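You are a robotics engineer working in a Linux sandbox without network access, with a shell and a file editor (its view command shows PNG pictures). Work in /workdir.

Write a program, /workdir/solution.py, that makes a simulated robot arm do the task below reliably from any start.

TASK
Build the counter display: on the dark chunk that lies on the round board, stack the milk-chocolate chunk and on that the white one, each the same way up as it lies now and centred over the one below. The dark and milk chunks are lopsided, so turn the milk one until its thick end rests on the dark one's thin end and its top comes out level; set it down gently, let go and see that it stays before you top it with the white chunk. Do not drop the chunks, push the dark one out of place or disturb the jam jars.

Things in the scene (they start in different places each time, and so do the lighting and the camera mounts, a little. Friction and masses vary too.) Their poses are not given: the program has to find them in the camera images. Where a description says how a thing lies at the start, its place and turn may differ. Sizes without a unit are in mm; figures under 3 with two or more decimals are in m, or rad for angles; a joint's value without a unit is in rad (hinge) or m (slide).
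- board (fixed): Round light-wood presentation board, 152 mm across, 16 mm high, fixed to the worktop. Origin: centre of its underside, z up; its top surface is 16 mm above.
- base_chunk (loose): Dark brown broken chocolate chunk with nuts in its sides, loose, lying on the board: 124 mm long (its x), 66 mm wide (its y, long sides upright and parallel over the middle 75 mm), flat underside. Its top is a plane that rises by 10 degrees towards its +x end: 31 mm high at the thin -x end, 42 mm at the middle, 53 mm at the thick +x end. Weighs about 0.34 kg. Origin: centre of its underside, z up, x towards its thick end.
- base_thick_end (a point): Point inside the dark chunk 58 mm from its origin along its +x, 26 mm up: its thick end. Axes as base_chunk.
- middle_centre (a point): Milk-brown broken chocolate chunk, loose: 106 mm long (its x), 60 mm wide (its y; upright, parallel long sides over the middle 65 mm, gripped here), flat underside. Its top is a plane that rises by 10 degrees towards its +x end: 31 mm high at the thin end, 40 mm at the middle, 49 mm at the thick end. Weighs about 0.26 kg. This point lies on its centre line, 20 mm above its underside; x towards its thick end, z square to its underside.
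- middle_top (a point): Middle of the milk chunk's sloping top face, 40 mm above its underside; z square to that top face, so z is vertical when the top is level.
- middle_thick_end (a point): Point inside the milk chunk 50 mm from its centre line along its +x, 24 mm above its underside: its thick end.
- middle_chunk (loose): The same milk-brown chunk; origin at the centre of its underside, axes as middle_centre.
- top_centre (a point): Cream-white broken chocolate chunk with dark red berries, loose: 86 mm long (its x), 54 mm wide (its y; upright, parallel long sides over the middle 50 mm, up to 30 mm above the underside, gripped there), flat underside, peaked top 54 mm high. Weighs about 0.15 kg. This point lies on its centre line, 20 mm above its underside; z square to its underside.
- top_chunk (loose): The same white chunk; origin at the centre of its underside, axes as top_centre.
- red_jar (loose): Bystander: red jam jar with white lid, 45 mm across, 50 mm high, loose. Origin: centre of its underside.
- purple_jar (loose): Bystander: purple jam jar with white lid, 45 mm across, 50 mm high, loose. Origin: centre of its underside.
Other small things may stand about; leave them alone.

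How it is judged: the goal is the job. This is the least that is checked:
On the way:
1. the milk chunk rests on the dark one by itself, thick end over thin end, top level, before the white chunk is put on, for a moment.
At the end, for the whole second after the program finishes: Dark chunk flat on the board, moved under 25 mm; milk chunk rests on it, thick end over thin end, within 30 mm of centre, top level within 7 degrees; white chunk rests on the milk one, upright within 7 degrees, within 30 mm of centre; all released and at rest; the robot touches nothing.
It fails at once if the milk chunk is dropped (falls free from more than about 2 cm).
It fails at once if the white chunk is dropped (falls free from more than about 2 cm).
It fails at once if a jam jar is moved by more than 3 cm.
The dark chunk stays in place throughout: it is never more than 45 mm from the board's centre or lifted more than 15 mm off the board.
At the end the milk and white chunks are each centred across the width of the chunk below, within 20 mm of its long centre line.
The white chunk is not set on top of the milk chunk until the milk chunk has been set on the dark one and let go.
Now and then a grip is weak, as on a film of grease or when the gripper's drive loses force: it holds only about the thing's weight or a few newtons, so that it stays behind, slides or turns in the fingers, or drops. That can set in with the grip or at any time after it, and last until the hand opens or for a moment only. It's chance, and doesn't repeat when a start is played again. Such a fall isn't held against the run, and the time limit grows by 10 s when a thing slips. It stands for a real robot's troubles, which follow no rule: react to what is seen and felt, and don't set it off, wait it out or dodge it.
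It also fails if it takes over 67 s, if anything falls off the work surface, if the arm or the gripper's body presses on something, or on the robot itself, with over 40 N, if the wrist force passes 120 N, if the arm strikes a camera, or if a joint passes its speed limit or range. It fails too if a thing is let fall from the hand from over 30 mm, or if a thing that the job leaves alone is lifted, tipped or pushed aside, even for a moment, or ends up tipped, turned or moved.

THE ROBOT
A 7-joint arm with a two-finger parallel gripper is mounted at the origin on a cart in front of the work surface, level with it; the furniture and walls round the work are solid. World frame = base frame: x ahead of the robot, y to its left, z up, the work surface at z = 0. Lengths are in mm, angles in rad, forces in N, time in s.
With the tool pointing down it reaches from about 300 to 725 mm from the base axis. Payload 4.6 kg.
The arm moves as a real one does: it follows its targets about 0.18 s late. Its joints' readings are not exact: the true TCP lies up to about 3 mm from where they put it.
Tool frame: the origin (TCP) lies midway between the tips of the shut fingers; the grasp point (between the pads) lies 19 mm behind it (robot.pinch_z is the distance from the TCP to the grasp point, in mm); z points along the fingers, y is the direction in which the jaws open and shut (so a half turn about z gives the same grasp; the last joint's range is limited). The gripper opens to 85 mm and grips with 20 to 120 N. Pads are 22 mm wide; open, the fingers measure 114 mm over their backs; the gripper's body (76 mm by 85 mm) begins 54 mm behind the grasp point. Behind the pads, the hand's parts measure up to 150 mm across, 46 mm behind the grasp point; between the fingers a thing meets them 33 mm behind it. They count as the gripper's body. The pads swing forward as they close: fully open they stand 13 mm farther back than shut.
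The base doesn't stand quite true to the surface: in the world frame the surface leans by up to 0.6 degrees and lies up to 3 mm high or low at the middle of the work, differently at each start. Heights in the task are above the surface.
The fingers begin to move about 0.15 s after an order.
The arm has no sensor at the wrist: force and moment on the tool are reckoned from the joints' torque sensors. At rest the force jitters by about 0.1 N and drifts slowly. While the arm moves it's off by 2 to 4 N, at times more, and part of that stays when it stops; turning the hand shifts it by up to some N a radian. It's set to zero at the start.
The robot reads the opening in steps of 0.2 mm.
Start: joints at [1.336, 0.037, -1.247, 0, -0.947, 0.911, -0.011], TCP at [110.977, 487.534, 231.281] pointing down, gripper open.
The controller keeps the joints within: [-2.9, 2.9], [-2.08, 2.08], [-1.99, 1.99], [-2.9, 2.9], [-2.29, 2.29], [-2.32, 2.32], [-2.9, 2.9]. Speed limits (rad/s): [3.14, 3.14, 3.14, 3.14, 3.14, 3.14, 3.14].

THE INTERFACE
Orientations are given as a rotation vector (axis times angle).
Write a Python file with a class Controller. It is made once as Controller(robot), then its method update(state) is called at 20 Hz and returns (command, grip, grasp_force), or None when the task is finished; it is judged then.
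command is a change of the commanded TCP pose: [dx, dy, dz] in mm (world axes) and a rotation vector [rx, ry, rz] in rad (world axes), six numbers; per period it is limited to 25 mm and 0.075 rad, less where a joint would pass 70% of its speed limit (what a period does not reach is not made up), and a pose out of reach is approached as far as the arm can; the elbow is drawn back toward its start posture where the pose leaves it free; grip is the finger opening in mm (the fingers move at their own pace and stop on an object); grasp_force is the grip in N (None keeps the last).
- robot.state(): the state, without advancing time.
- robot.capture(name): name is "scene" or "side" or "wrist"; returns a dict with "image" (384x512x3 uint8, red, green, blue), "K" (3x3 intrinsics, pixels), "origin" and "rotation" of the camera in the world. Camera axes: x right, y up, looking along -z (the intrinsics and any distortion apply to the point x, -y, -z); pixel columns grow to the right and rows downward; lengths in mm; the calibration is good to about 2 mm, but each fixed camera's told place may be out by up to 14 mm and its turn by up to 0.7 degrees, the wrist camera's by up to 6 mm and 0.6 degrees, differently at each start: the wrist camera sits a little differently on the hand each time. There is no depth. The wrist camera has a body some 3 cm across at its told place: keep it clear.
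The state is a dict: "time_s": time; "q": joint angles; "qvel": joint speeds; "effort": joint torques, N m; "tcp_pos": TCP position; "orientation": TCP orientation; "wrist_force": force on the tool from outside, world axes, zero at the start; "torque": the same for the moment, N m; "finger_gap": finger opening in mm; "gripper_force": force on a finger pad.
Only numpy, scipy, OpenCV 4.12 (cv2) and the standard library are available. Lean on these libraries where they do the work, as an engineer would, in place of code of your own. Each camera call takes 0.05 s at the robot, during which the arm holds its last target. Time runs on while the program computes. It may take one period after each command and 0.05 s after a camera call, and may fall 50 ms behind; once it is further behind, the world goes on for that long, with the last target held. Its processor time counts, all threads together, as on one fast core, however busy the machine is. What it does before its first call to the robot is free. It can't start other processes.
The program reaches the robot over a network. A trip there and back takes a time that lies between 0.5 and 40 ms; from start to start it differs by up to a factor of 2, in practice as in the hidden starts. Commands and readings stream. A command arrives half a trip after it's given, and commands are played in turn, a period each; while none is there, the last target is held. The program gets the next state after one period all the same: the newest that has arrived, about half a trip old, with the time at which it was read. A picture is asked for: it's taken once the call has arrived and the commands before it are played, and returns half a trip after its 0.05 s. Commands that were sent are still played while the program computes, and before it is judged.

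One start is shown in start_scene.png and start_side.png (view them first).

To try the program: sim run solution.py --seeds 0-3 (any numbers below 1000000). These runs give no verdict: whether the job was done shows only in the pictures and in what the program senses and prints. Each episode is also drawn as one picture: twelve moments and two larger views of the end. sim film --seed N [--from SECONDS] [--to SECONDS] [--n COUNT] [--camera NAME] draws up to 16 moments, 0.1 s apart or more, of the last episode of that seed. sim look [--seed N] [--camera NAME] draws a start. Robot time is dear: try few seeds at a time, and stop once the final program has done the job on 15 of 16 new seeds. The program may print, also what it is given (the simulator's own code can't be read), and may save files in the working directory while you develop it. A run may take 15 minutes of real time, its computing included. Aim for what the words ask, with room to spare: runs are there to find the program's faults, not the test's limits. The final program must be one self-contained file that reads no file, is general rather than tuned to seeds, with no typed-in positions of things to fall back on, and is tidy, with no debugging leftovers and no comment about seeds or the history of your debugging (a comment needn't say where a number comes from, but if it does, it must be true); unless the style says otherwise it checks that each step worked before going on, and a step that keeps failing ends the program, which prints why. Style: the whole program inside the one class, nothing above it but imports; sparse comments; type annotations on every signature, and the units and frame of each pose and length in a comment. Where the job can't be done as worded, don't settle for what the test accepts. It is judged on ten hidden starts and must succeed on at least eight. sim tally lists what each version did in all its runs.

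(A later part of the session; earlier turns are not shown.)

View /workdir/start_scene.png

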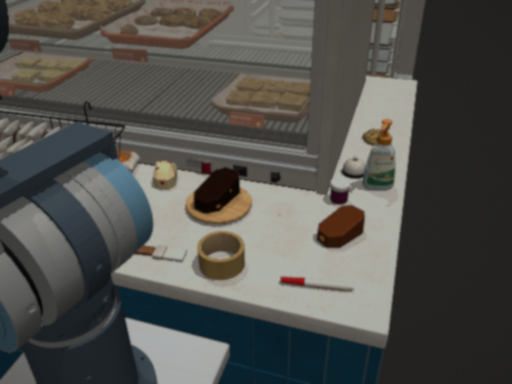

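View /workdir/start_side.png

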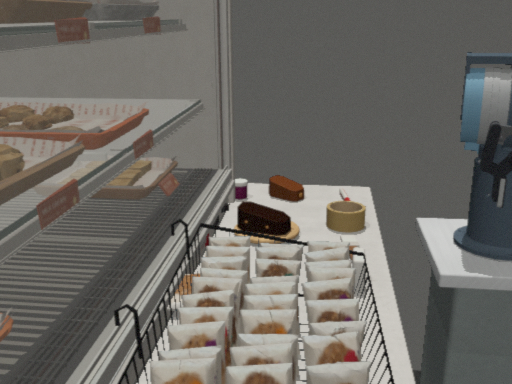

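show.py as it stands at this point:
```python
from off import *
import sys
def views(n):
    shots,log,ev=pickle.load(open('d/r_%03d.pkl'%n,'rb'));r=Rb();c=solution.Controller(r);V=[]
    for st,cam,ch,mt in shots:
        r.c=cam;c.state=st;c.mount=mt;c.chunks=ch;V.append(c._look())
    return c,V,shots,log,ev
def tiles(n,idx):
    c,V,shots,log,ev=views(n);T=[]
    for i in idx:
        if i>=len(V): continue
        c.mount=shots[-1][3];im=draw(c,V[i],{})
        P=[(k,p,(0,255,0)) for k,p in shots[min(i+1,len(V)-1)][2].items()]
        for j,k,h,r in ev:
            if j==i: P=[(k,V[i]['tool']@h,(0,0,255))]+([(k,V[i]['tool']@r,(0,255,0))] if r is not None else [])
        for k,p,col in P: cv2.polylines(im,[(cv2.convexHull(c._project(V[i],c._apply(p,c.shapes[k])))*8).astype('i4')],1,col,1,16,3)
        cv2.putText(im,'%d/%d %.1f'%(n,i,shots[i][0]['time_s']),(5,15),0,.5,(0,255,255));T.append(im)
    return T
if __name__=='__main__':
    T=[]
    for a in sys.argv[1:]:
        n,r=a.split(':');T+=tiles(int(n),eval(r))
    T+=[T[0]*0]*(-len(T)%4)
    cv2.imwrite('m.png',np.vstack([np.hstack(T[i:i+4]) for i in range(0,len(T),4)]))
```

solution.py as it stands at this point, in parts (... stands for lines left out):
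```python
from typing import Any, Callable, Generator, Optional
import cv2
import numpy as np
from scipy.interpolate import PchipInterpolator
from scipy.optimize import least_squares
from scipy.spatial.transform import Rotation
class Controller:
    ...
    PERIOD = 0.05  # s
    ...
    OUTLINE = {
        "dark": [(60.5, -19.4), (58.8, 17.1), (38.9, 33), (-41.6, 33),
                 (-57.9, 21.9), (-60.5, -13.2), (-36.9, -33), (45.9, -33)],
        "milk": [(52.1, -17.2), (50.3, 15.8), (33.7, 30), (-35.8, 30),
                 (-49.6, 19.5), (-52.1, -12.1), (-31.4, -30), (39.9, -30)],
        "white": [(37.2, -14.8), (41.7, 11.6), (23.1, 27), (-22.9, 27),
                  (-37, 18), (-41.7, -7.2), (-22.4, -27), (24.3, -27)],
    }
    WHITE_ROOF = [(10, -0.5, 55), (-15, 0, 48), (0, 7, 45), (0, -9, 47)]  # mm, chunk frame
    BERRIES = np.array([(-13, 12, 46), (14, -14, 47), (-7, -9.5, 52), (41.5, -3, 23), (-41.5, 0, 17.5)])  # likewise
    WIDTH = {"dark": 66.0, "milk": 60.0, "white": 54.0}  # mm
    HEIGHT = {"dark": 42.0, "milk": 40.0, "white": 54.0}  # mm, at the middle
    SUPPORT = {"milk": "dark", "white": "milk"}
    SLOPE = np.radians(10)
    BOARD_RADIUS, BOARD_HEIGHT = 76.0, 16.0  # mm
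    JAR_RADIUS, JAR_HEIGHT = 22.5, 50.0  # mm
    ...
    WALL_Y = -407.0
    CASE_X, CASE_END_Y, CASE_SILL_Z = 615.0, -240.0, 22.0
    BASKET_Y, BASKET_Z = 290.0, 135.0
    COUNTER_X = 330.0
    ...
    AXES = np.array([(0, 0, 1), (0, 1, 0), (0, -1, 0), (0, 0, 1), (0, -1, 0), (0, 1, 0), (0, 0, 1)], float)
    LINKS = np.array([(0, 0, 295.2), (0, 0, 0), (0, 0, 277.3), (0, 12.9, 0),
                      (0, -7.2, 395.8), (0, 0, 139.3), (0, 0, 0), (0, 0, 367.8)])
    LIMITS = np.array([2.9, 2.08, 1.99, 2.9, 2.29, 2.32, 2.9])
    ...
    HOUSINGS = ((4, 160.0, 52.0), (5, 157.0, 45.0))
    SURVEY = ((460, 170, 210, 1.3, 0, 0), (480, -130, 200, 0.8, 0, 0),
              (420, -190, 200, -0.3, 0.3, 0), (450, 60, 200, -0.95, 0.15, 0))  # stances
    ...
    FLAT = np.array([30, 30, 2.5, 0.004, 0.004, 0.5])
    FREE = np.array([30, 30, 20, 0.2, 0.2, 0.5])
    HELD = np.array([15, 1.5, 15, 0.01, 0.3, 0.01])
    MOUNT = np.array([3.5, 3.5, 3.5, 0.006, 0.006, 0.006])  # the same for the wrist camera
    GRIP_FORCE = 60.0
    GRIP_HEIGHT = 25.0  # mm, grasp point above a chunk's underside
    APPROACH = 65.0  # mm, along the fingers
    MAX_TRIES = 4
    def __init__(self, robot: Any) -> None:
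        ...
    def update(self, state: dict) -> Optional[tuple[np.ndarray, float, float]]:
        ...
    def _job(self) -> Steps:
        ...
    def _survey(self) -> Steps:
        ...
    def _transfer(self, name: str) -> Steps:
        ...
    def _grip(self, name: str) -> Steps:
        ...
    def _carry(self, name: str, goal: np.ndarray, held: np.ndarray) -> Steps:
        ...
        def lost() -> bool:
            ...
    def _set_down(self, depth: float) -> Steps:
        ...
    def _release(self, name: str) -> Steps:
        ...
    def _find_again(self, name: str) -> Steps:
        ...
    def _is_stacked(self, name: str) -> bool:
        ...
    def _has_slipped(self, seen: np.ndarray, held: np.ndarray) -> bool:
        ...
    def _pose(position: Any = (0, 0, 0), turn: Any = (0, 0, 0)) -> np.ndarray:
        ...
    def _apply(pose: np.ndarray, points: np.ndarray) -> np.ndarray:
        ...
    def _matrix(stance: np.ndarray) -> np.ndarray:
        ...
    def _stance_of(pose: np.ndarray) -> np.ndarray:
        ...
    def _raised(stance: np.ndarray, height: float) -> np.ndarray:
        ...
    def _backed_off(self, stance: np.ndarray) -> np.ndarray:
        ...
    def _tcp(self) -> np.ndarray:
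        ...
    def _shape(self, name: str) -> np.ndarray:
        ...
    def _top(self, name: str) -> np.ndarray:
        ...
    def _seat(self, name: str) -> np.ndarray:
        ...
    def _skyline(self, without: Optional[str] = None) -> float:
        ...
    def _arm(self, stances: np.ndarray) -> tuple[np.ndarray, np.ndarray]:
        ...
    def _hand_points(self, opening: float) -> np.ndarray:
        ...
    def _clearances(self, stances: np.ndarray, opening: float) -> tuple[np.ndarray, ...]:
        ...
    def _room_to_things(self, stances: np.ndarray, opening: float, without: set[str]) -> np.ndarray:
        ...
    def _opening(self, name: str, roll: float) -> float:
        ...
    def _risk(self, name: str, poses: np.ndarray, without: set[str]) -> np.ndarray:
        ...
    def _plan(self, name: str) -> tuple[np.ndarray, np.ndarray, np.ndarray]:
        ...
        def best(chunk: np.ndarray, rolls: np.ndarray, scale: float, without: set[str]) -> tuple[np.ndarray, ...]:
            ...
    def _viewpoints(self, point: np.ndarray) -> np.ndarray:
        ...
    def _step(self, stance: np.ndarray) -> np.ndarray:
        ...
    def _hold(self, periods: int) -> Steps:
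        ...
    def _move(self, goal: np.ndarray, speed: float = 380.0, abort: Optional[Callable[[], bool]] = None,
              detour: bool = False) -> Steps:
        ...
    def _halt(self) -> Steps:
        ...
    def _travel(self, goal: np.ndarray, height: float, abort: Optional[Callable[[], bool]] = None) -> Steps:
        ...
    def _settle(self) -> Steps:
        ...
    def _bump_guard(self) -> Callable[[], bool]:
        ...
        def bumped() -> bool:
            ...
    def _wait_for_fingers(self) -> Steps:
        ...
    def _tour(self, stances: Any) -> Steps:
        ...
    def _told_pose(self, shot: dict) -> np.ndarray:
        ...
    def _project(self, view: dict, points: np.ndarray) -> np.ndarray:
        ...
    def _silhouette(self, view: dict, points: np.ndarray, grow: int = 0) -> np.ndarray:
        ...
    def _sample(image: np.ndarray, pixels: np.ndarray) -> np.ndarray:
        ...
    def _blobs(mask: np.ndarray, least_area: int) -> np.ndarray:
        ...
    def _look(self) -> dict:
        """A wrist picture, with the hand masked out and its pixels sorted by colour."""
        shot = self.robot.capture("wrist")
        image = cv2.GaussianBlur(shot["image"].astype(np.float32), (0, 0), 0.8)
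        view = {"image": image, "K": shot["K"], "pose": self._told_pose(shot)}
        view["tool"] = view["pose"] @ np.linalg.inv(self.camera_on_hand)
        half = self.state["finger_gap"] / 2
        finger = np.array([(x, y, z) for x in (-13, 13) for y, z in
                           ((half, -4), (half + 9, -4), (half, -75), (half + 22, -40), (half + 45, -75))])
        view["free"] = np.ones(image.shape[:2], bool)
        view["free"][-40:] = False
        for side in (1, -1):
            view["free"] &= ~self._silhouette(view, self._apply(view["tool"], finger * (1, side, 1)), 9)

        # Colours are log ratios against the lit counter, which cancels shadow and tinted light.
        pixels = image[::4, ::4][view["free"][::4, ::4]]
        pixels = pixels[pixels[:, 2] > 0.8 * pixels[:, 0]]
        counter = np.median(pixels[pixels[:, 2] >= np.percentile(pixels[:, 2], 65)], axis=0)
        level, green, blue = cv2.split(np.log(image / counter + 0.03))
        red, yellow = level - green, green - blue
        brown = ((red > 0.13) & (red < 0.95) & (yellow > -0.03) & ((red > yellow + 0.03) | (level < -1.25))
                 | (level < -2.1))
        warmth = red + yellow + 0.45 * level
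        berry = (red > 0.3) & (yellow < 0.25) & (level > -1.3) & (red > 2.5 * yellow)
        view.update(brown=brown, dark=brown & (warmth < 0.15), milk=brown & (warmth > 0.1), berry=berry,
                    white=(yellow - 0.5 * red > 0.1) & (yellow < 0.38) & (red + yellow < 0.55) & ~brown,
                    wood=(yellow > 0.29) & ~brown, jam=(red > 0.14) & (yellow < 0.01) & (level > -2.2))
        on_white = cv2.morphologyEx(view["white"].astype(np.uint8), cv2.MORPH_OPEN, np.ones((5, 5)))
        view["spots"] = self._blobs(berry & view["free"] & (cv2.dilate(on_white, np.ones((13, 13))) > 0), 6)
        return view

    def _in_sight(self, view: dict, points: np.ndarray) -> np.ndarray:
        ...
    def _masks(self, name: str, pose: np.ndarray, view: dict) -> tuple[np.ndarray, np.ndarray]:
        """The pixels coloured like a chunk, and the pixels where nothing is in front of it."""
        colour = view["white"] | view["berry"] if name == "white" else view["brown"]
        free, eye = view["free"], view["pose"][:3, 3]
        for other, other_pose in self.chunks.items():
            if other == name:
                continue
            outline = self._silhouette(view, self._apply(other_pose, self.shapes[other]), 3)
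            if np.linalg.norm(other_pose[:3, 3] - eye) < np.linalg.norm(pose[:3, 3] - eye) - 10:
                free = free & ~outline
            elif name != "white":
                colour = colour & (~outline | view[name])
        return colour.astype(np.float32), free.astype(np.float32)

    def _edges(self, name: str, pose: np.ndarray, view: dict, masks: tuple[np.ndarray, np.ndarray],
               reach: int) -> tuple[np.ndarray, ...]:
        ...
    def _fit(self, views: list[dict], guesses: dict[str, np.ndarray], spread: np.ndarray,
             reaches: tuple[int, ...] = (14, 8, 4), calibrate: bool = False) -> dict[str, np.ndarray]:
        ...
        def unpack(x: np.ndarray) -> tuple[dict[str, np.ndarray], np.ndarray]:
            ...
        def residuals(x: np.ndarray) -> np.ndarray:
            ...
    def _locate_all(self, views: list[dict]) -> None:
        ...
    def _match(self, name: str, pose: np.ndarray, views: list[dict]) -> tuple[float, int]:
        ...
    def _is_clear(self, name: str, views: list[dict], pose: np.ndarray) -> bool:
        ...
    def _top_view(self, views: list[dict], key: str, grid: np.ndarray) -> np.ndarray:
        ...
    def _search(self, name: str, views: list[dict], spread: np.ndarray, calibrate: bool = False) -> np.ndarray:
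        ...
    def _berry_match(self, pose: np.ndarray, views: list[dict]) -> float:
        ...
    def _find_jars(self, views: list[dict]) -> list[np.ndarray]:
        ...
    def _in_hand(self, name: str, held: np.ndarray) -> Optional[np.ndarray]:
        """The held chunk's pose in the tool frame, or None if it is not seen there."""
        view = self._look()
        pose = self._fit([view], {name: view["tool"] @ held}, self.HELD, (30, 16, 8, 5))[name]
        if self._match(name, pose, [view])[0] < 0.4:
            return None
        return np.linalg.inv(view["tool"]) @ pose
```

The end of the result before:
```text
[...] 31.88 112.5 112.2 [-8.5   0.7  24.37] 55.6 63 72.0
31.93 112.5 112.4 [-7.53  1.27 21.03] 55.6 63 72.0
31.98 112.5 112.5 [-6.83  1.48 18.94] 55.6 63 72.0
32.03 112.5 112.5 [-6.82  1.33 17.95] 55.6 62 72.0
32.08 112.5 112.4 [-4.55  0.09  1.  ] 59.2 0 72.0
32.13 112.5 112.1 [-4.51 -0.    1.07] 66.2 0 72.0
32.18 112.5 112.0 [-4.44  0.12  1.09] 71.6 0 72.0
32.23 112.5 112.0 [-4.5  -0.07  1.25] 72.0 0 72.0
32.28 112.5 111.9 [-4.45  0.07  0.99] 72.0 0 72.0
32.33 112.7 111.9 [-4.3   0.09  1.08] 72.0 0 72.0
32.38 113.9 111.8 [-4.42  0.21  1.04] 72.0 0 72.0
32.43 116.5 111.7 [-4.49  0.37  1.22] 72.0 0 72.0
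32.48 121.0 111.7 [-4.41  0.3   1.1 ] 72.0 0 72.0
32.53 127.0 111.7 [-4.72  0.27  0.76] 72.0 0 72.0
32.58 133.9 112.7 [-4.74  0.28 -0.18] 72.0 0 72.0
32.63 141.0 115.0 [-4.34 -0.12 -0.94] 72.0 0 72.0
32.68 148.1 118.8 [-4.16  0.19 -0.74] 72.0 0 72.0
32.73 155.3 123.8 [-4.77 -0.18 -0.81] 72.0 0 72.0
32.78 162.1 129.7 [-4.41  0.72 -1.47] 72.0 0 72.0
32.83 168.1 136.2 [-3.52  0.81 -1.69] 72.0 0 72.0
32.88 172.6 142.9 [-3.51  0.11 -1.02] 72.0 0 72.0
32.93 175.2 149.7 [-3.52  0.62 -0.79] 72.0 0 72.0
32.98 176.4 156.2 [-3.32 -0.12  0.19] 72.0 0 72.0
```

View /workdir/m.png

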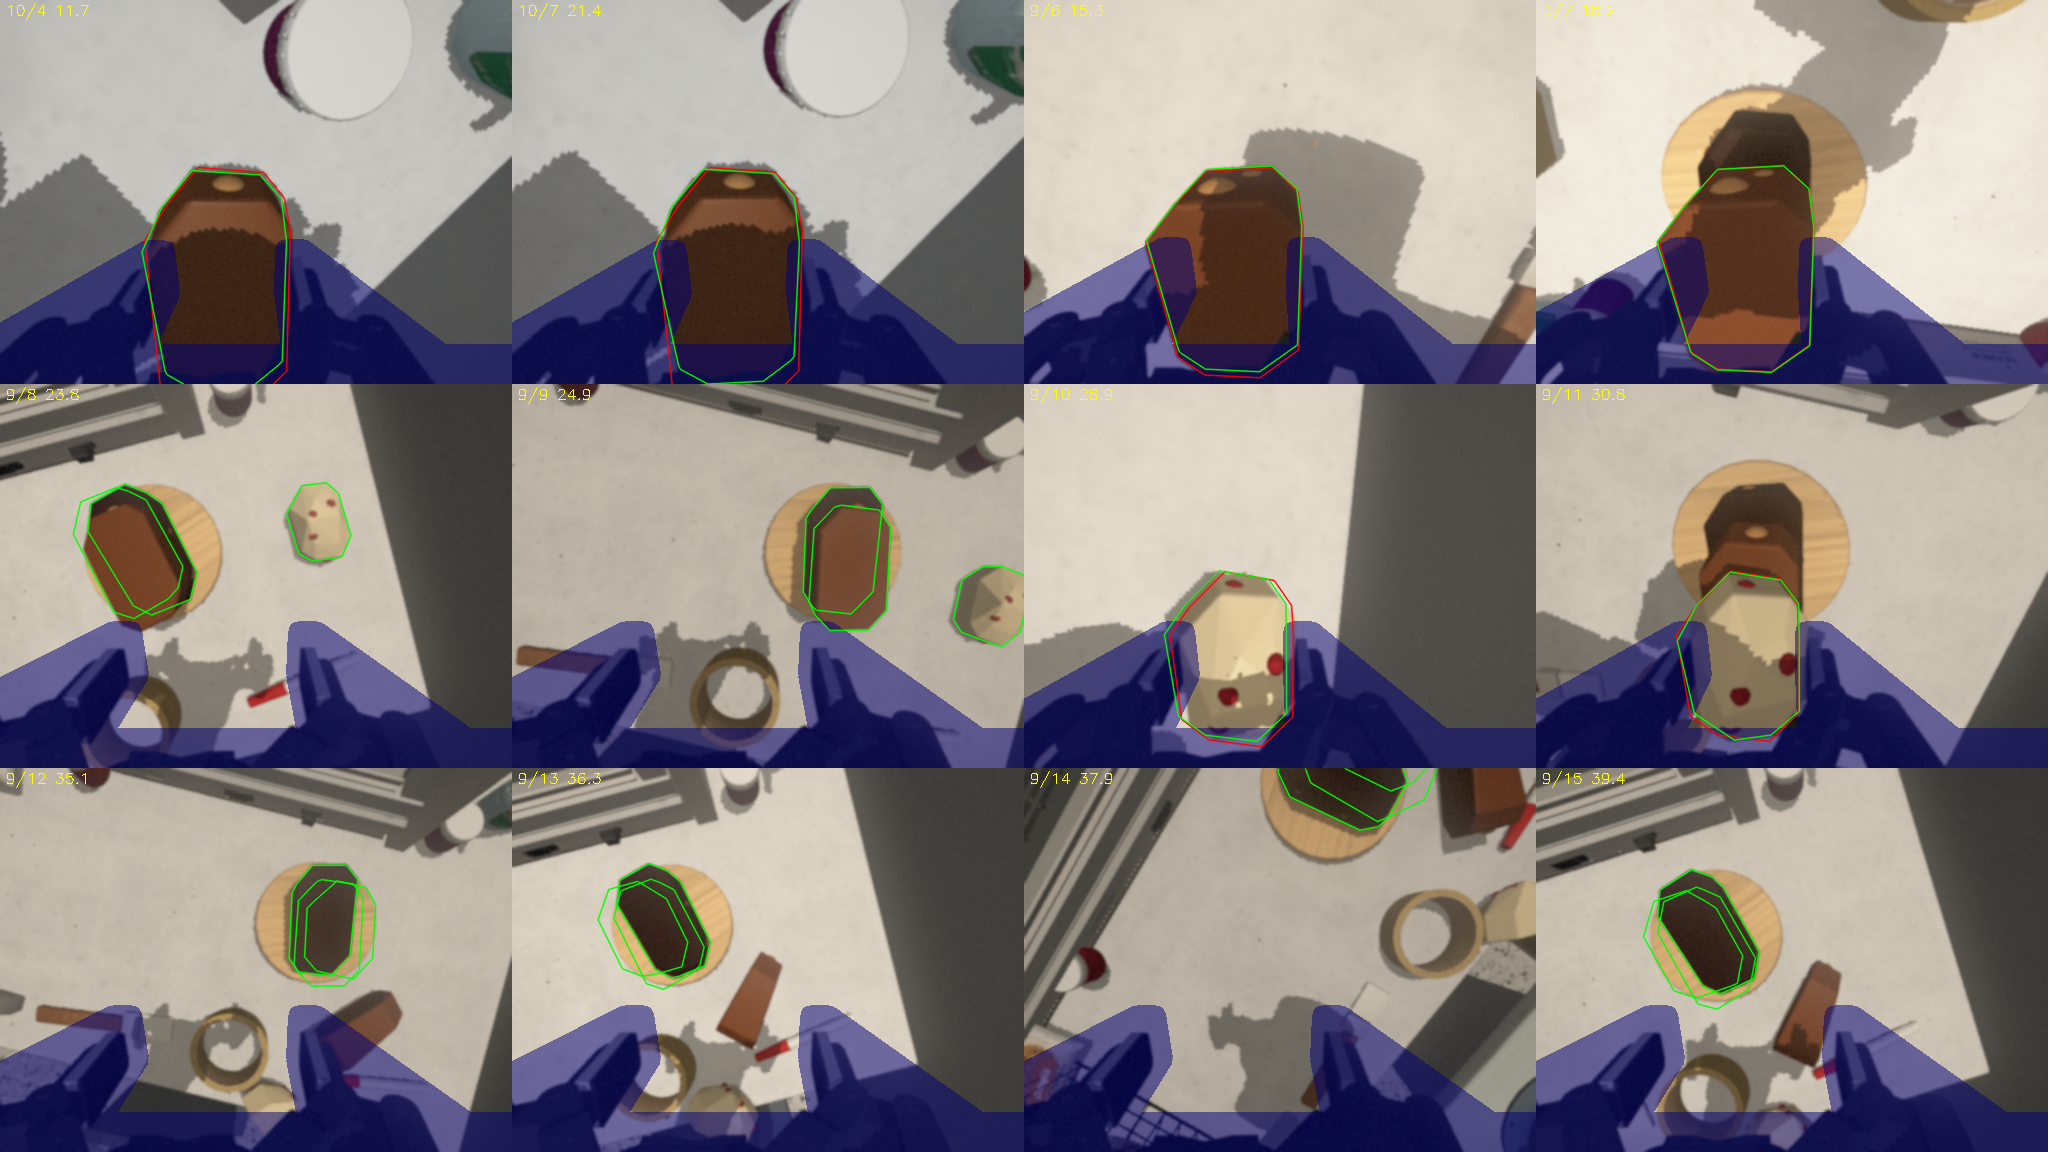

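```bash
cd /workdir; sim film --seed 1 --from 19.5 --to 34.5 --n 16 --camera side;  sim film --seed 1 --from 19.5 --to 21.0 --n 16 --camera wrist
```

View /workdir/pics/part_2_1.png

View /workdir/pics/part_3_1.png

```text
picture: /workdir/pics/part_2_1.png
picture: /workdir/pics/part_3_1.png
```

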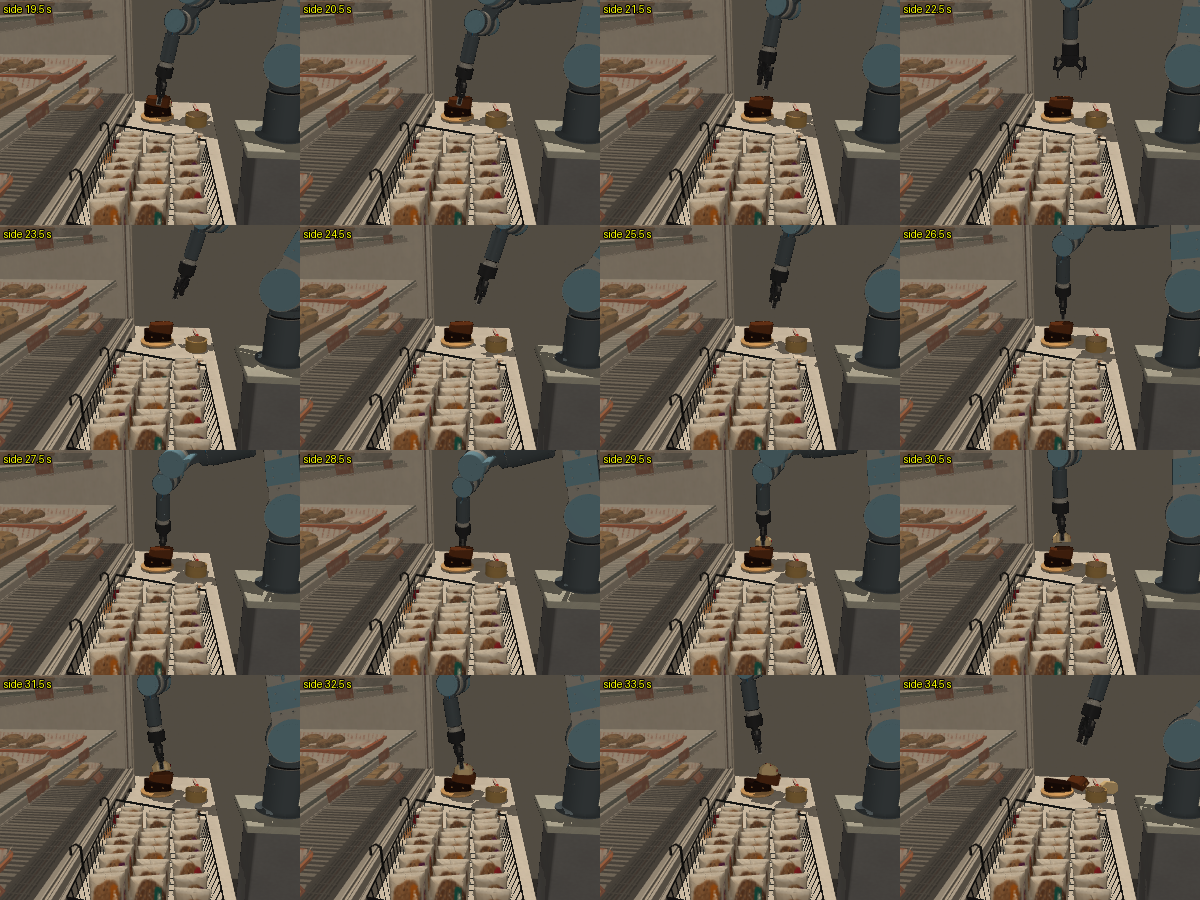

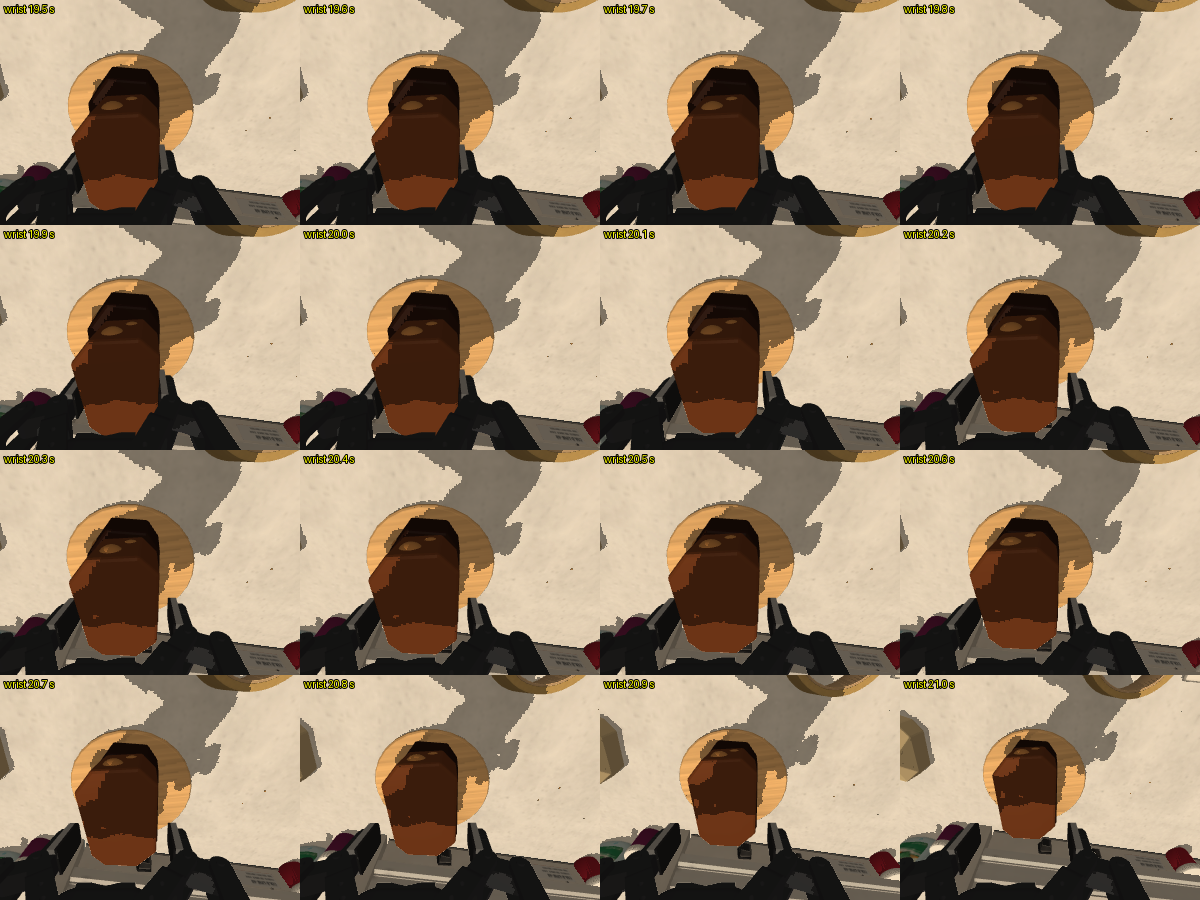

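```bash
cd /workdir; sim film --seed 1 --from 31.2 --to 34.2 --n 16 --camera side;  sim film --seed 1 --from 19.8 --to 22.8 --n 16 --camera side; python3 -c "
import cv2,numpy as np
R=[]
for n in (5,4):
  im=cv2.imread(f'pics/part_{n}_1.png');T=[cv2.resize(im[225*(i//4):,300*(i%4):][70:130,135:215],None,fx=3,fy=3,interpolation=2) for i in range(16)]
  for t in T:
    for x in range(0,240,30): t[:6,x]=255;t[-20:,x]=255
  R+=[np.hstack(T[:8]),np.hstack(T[8:])]
cv2.imwrite('m.png',(255*(np.vstack(R)/255)**.6).astype('u1'))"
```

View /workdir/m.png

```text
picture: /workdir/pics/part_4_1.png
picture: /workdir/pics/part_5_1.png
```

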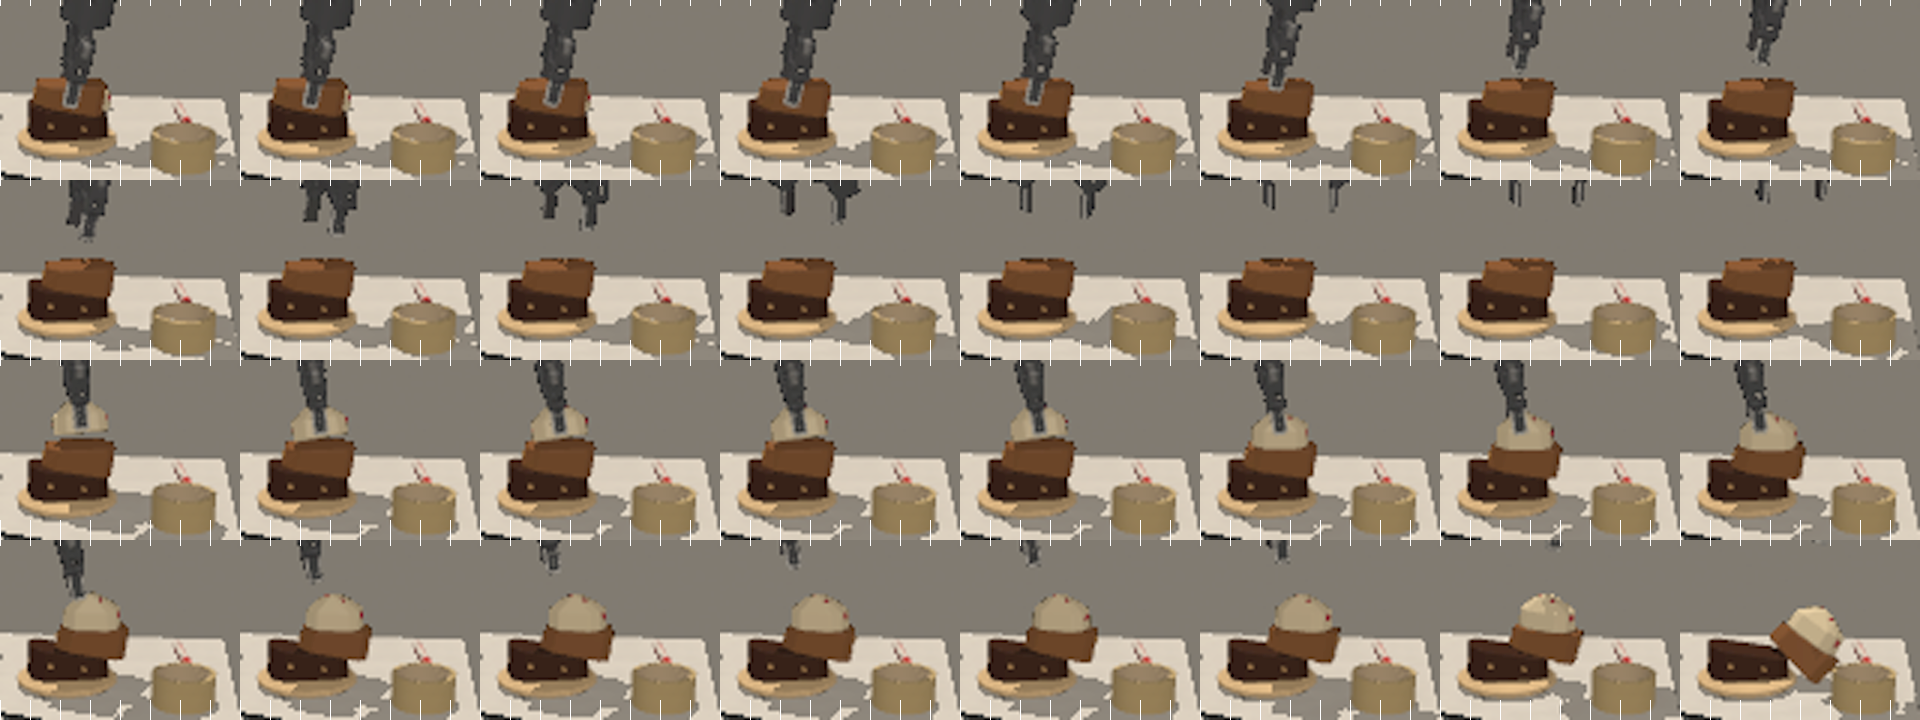

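```bash
cd /workdir; python3 - <<'E'
s=open('solution.py').read()
def rep(a,b):
    global s
    assert s.count(a)==1,a
    s=s.replace(a,b)
rep('''        brown = ((red > 0.13) & (red < 0.95) & (yellow > -0.03) & ((red > yellow + 0.03) | (level < -1.25))
                 | (level < -2.1))
''','''        cocoa = (red > 0.13) & (red < 0.95) & (yellow > -0.03) & ((red > yellow + 0.03) | (level < -1.25))
        brown = cocoa | (level < -2.1)
''')
rep("view.update(brown=brown, dark","view.update(brown=brown, cocoa=cocoa & (level > -2.4), dark")
rep('''view["white"] | view["berry"] if name == "white" else view["brown"]''','''{"white": view["white"] | view["berry"], "milk": view["cocoa"], "dark": view["brown"]}[name]''')
rep('''        view = self._look()
        pose = self._fit([view]''','''        view = self._look()
        view["free"][:] = True
        pose = self._fit([view]''')
open('solution.py','w').write(s)
E
cat > ih.py <<'E'
from show import *
T=[]
for n in map(int,sys.argv[1:]):
  c,V,shots,log,ev=views(n);h0=None
  for j,k,h,r in ev:
    st,c.robot.c,c.chunks,c.mount=shots[j];c.state=st;t=time.time()
    r=c._in_hand(k,h);v=V[j];v['free'][:]=1
    if r is None: print(n,k,None);r=h
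    print(n,j,k,desc(np.linalg.inv(h)@r),desc(np.linalg.inv(r)),np.round(c._match(k,v['tool']@r,[v]),2),round(time.time()-t,2))
    im=draw(c,v,{k:v['tool']@r});m=c._masks(k,v['tool']@r,v)[0]
    T.append(np.vstack([im[130:,100:350],np.dstack([m*255]*3)[130:,100:350].astype('u1')]))
T+=[T[0]*0]*(-len(T)%8)
cv2.imwrite('m.png',np.vstack([np.hstack(T[i:i+8]) for i in range(0,len(T),8)]))
E
python3 ih.py 9 10
```

View /workdir/m.png

```text
9 6 milk [ 1.4  0.9  0.1 -0.6 -2.2  0.3] [ -1.2  -0.9   6.3   0.6   2.2 179.7] [ 0.7 60. ] 0.05
9 7 milk [ 1.   0.5  2.4 -0.6 -1.1  0.3] [ -1.4  -0.9   6.2   0.6   2.5 179.7] [ 0.69 60.  ] 0.03
9 10 white [ 3.4  0.2 -7.3  0.  -6.6 -0.5] [  -1.9   -0.3   13.9 -180.    -6.6  179.5] [ 0.45 60.  ] 0.04
9 11 white [-4.3  3.2  1.7  0.3 12.5 -0.4] [  2.7  -0.3   7.7 179.3  14.7 179.5] [ 0.41 60.  ] 0.04
10 4 milk [-0.7  0.3 -0.3  0.1  5.3 -0.7] [  2.   -0.4   7.5 179.7  11.3 179.3] [ 0.49 48.  ] 0.05
10 7 milk [-5.4 -0.2 -3.4 -0.4 15.6 -0.6] [   4.3    0.1   12.  -179.8   21.6  179.5] [ 0.42 60.  ] 0.03
10 10 milk [-5.8 -0.1 -3.3 -0.4 15.8 -0.5] [   4.7   -0.    12.  -179.8   21.8  179.5] [ 0.42 60.  ] 0.03
10 13 milk [-5.7 -0.  -3.3 -0.4 15.4 -0.5] [   4.6   -0.1   12.  -179.8   21.4  179.5] [ 0.4 60. ] 0.03
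```

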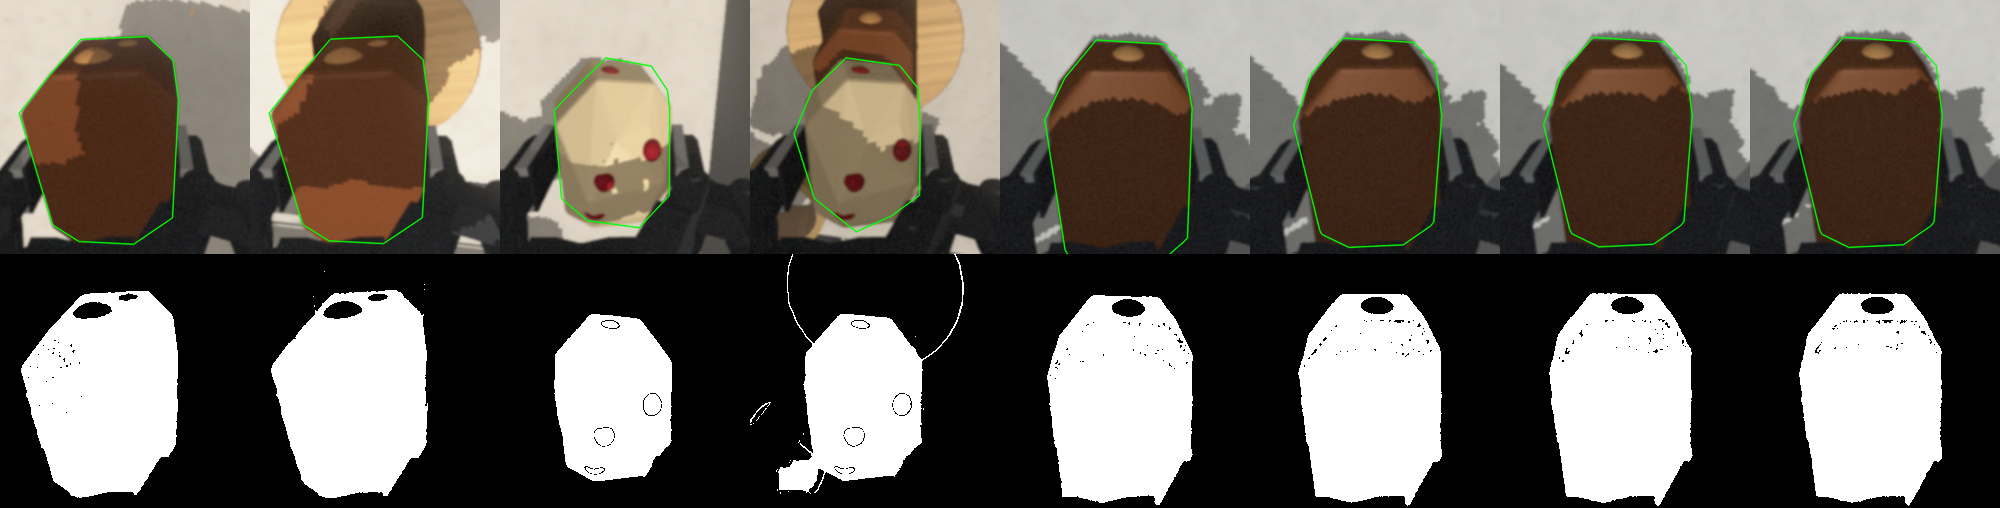

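```bash
cd /workdir; python3 mk.py; cp dbg.py ex1.py; cat >> ex1.py <<'E'
Dbg=Controller
class Controller(Dbg):
    TR=[(0,1,0,0,0),(15,0,0,0,0),(0,0,0,0,0),(0,1,3,0,0),(0,1,0,3,0),(0,1,0,0,8),(-2,1,-3,0,0),(15,1,0,0,0)]
    def meas(s,guess):
        v=s._look();v['free'][:]=True;v['free'][-30:]=False
        return s._fit([v],{'milk':guess},np.array([30,3,.3,.002,.002,.05]),(25,12,5))['milk']
    def _job(s):
        yield from s._survey()
        pick,goal,held=s._plan('milk')
        s.opening=78;yield from s._travel(s._backed_off(pick),95);yield from s._settle()
        yield from s._move(pick,130);yield from s._settle();yield from s._grip('milk')
        seat=s._seat('milk')
        yield from s._travel(s._raised(s._stance_of(seat@np.linalg.inv(held)),10),105)
        for pre,slow,pitch,roll,yaw in s.TR:
            g=seat@s._pose((0,0,0),np.radians([roll,pitch,yaw]))
            yield from s._move(s._raised(s._stance_of(g@np.linalg.inv(held)),8),100);yield from s._settle()
            f0=s.state['wrist_force'][2]
            yield from s._set_down(15)
            F=[]
            if pre<10:
                for i in range(30):
                    F.append(round(s.state['wrist_force'][2]-f0,1))
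                    if F[-1]<pre+6: break
                    yield s._step(s._raised(s.stance,.1))
                yield from s._hold(3)
            f=s.state['wrist_force'][2]-f0
            p0=s._tcp()@held;p0[:3,:3]=(seat@s._pose(turn=(0,0,np.radians(yaw))))[:3,:3];p0=s.meas(p0);G=[]
            if slow:
                gap=s.state['finger_gap']
                for i in range(10):
                    s.opening=gap-1+.4*i;yield from s._hold(1);G.append((round(s.state['finger_gap'],1),round(s.state['gripper_force'])))
            s.opening=76;D=[];p=p0
            for i in range(3):
                yield from s._hold(8);p=s.meas(p);D.append(desc(np.linalg.inv(p0)@p)[0])
            s.say('trial',(pre,slow,pitch,roll,yaw),'f %.1f'%f,'slide',D,'start',desc(np.linalg.inv(seat)@p0)[0],np.array(F).tolist(),np.array(G).T.tolist())
            p=seat@s._pose((desc(np.linalg.inv(seat)@p)[0],0,desc(np.linalg.inv(seat)@s._tcp()@held)[2]),(0,0,np.radians(yaw)))
            yield from s._move(s._stance_of(p@np.linalg.inv(held)),100);yield from s._hold(3);yield from s._grip('milk')
            yield from s._move(s._raised(s.stance,8),100)
            if s.state['time_s']>58: return
E
sim run ex1.py --seeds 1
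```

```text
seed 1: ran (59.47 s, 1.26 s of it while the program computed)
  peaks (forces smoothed over 0.04 s; joint_speed as a share of its limit): {'wrist_N': 18.22, 'joint_speed': 0.68}
  printed:
    6.5 located 4 [('dark', [499.7, -145.3, 14.9, 12.0], 0.92, 149), ('milk', [485.7, 108.5, -1.1, -68.2], 0.9, 149), ('white', [488.5, -327.0, -3.1, -177.8], 0.84, 69)] mount [3.6, -2.1, -0.7, 0.2, 0.3, 0.1]
    9.7 located 6 [('dark', [499.8, -145.1, 14.7, 11.9], 0.91, 269), ('milk', [485.9, 108.4, -0.9, -68.0], 0.86, 208), ('white', [488.4, -326.5, -2.0, -177.2], 0.79, 181)] mount [4.6, -2.2, 0.2, 0.1, 0.1, 0.2]
    9.7 plan milk [[486, 108, 5, -68, 0, 0], [502, -145, 64, -168, -10, 0]] [[334.1, 86.4], [52.4, 80.1], [0.4, 0.3]] [54.]
    19.1 down 7.7
    22.2 trial (0, 1, 0, 0, 0) f -0.3 slide [4.9, 5.4, 5.3] start 0.4 [18.5, 18.3, 18.4, 18.2, 18.2, 18.2, 18.1, 18.4, 18.4, 18.3, 18.4, 18.3, 16.0, 14.2, 13.1, 11.6, 10.6, 9.5, 8.7, 7.3, 6.6, 5.4] [[59.2, 59.2, 59.2, 59.2, 59.2, 59.2, 59.2, 59.8, 60.2, 60.6], [65.0, 65.0, 65.0, 65.0, 65.0, 65.0, 65.0, 16.0, 0.0, 0.0]]
    25.3 down 7.6
    26.7 trial (15, 0, 0, 0, 0) f 21.4 slide [4.5, 8.7, 9.0] start -1.0 [] []
    29.9 down 9.6
    32.5 trial (0, 0, 0, 0, 0) f 1.3 slide [3.8, 6.9, 6.9] start 0.9 [20.0, 19.9, 19.8, 19.8, 20.1, 20.0, 20.2, 19.8, 20.0, 20.0, 20.0, 19.8, 19.8, 20.1, 19.2, 17.1, 16.0, 14.0, 12.6, 11.0, 9.6, 8.1, 5.0] []
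    35.6 down 7.0
    38.9 trial (0, 1, 3, 0, 0) f 0.7 slide [6.5, 7.6, 7.6] start 1.1 [21.1, 21.1, 21.3, 21.0, 21.2, 21.0, 21.0, 21.1, 21.1, 21.1, 21.0, 20.2, 19.5, 18.6, 17.8, 16.7, 15.8, 14.5, 13.3, 12.2, 11.3, 10.1, 9.2, 8.0, 6.7, 4.3] [[59.2, 59.2, 59.2, 59.2, 59.2, 59.2, 59.2, 59.8, 60.2, 60.6], [65.0, 65.0, 65.0, 65.0, 65.0, 65.0, 65.0, 19.0, 1.0, 0.0]]
    41.9 down 5.1
    45.0 trial (0, 1, 0, 3, 0) f 1.1 slide [1.1, 1.0, 1.0] start -1.3 [20.2, 20.4, 20.4, 20.4, 20.3, 20.5, 20.2, 20.4, 20.5, 20.4, 20.4, 20.4, 19.5, 17.7, 16.4, 14.5, 12.8, 11.1, 9.8, 8.4, 6.8, 4.4] [[59.0, 59.0, 59.0, 59.0, 59.0, 59.0, 59.0, 59.6, 60.0, 60.4], [65.0, 65.0, 65.0, 65.0, 65.0, 65.0, 65.0, 25.0, 3.0, 3.0]]
    48.0 down 4.8
    51.1 trial (0, 1, 0, 0, 8) f 0.7 slide [0.1, 0.2, 0.5] start -0.5 [18.9, 18.9, 19.1, 18.9, 19.1, 19.1, 19.2, 19.3, 18.9, 19.2, 19.0, 19.2, 19.3, 18.9, 18.9, 17.4, 15.5, 13.9, 11.9, 10.2, 8.5, 6.9, 4.6] [[59.0, 59.0, 59.0, 59.0, 59.0, 59.0, 59.0, 59.6, 60.0, 60.4], [65.0, 65.0, 65.0, 65.0, 65.0, 65.0, 65.0, 24.0, 3.0, 0.0]]
    54.1 down 3.8
    56.7 trial (-2, 1, -3, 0, 0) f -0.8 slide [0.5, 0.8, 0.2] start -2.0 [7.5, 7.3, 7.1, 7.1, 7.2, 7.1, 7.4, 7.1, 7.7, 7.4, 6.3, 3.6] [[59.2, 59.2, 59.2, 58.8, 58.8, 58.8, 59.4, 59.8, 60.2, 60.6], [47.0, 47.0, 47.0, 72.0, 72.0, 72.0, 34.0, 12.0, 0.0, 0.0]]
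    Done: the stack stands.
    saved 11
seed 1 drawn, picture: /workdir/pics/film_15_1.png
1 run
```

```bash
cd /workdir; python3 - <<'E'
s=open('ex1.py').read()
a=s.index("    TR=[");b=s.index("    def meas")
s=s[:a]+"    TR=[(15,1,0,0,0),(15,1,2,0,0),(15,1,0,2,0),(15,1,-2,0,0),(15,1,0,0,0),(3,1,0,0,0),(3,1,2,0,0),(3,1,0,-2,0)]\n"+s[b:]
s=s.replace("""                for i in range(10):
                    s.opening=gap-1+.4*i;""","""                for i in range(30):
                    s.opening=gap-.1+.06*i;""").replace("(round(s.state['finger_gap'],1),round(s.state['gripper_force']))","(round(s.state['wrist_force'][2]-f0),round(s.state['gripper_force']))").replace("np.array(F).tolist(),","")
s=s.replace("for i in range(3):\n                yield from s._hold(8)","for i in range(2):\n                yield from s._hold(8)").replace("s._raised(s.stance,.1)","s._raised(s.stance,.2)").replace(">58",">60")
open('ex1.py','w').write(s)
E
sim run ex1.py --seeds 1 | grep -v located
```

```text
seed 1: ran (65.88 s, 1.36 s of it while the program computed)
  peaks (forces smoothed over 0.04 s; joint_speed as a share of its limit): {'wrist_N': 17.64, 'joint_speed': 0.68}
  printed:
    9.8 plan milk [[486, 108, 5, -68, 0, 0], [502, -145, 63, -168, -10, 0]] [[334.2, 86.3], [52.5, 80.1], [0.4, 0.3]] [54.]
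    19.2 down 7.8
    21.7 trial (15, 1, 0, 0, 0) f 18.3 slide [0.8, 0.7] start -0.3 [[18, 18, 18, 18, 18, 18, 18, 18, 18, 18, 17, 9, 10, 8, 8, 8, 7, 5, 4, 2, 2, 2, 2, 2, 1, 2, 2, 2, 2, 2], [67, 67, 67, 67, 67, 67, 67, 67, 67, 67, 67, 27, 22, 19, 15, 12, 8, 4, 1, 0, 0, 0, 0, 0, 0, 0, 0, 0, 0, 0]]
    24.8 down 8.4
    27.2 trial (15, 1, 2, 0, 0) f 21.3 slide [1.0, 1.1] start 0.1 [[21, 21, 21, 21, 21, 21, 21, 21, 21, 21, 21, 12, 11, 10, 8, 7, 5, 4, 5, 5, 5, 5, 5, 5, 5, 5, 5, 5, 5, 5], [67, 67, 67, 67, 67, 67, 67, 67, 67, 67, 67, 28, 23, 19, 16, 12, 8, 4, 0, 0, 0, 0, 0, 0, 0, 0, 0, 0, 0, 0]]
    30.5 down 9.7
    33.0 trial (15, 1, 0, 2, 0) f 19.5 slide [3.6, 4.3] start -1.3 [[20, 19, 20, 20, 20, 20, 20, 20, 20, 19, 20, 15, 14, 13, 13, 13, 12, 9, 8, 8, 8, 7, 6, 5, 5, 5, 5, 5, 5, 5], [67, 67, 67, 67, 67, 67, 67, 67, 67, 67, 67, 29, 24, 20, 16, 12, 8, 4, 3, 3, 2, 2, 2, 1, 1, 1, 1, 1, 1, 1]]
    36.3 down 10.8
    38.8 trial (15, 1, -2, 0, 0) f 17.4 slide [1.3, 1.2] start -1.6 [[18, 17, 18, 17, 17, 18, 18, 17, 18, 17, 18, 12, 10, 10, 8, 7, 5, 4, 5, 5, 5, 5, 5, 5, 5, 5, 5, 5, 5, 5], [66, 66, 66, 66, 66, 66, 66, 66, 66, 66, 66, 30, 25, 20, 16, 12, 8, 4, 1, 0, 0, 0, 0, 0, 0, 0, 0, 0, 0, 0]]
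    42.2 down 13.1
    44.7 trial (15, 1, 0, 0, 0) f 22.6 slide [1.1, 1.1] start -0.6 [[23, 23, 23, 23, 23, 22, 23, 23, 23, 23, 23, 17, 15, 15, 14, 14, 14, 12, 7, 6, 6, 6, 5, 6, 6, 6, 6, 6, 5, 6], [67, 67, 67, 67, 67, 67, 67, 67, 67, 67, 67, 31, 25, 21, 17, 13, 9, 5, 1, 0, 0, 0, 0, 0, 0, 0, 0, 0, 0, 0]]
    48.2 down 13.9
    50.8 trial (3, 1, 0, 0, 0) f 4.5 slide [0.1, 0.1] start 0.7 [[4, 4, 4, 4, 4, 4, 4, 4, 4, 4, 4, 4, 4, 4, 4, 6, 7, 7, 7, 7, 7, 7, 7, 6, 7, 7, 7, 7, 7, 7], [65, 65, 65, 65, 65, 65, 65, 65, 65, 65, 65, 18, 12, 8, 4, 0, 0, 0, 0, 0, 0, 0, 0, 0, 0, 0, 0, 0, 0, 0]]
    54.4 down 13.9
    57.0 trial (3, 1, 2, 0, 0) f 4.0 slide [0.3, 0.4] start 1.9 [[4, 4, 4, 4, 4, 4, 4, 4, 4, 4, 4, 2, 2, 2, 2, 5, 5, 5, 5, 5, 5, 5, 5, 4, 4, 5, 5, 5, 5, 4], [65, 65, 65, 65, 65, 65, 65, 65, 65, 65, 65, 18, 12, 7, 3, 0, 0, 0, 0, 0, 0, 0, 0, 0, 0, 0, 0, 0, 0, 0]]
    60.6 down 13.9
    63.1 trial (3, 1, 0, -2, 0) f 8.5 slide [2.8, 4.1] start 1.4 [[9, 8, 8, 9, 8, 8, 9, 9, 8, 9, 8, 3, 3, 3, 3, 5, 5, 5, 4, 4, 4, 5, 4, 4, 4, 4, 4, 4, 5, 5], [66, 66, 66, 66, 66, 66, 66, 66, 66, 66, 66, 18, 12, 7, 3, 1, 1, 1, 1, 1, 1, 1, 1, 1, 1, 1, 1, 1, 1, 1]]
    Done: the stack stands.
    saved 12
seed 1 drawn, picture: /workdir/pics/film_16_1.png
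1 run
```

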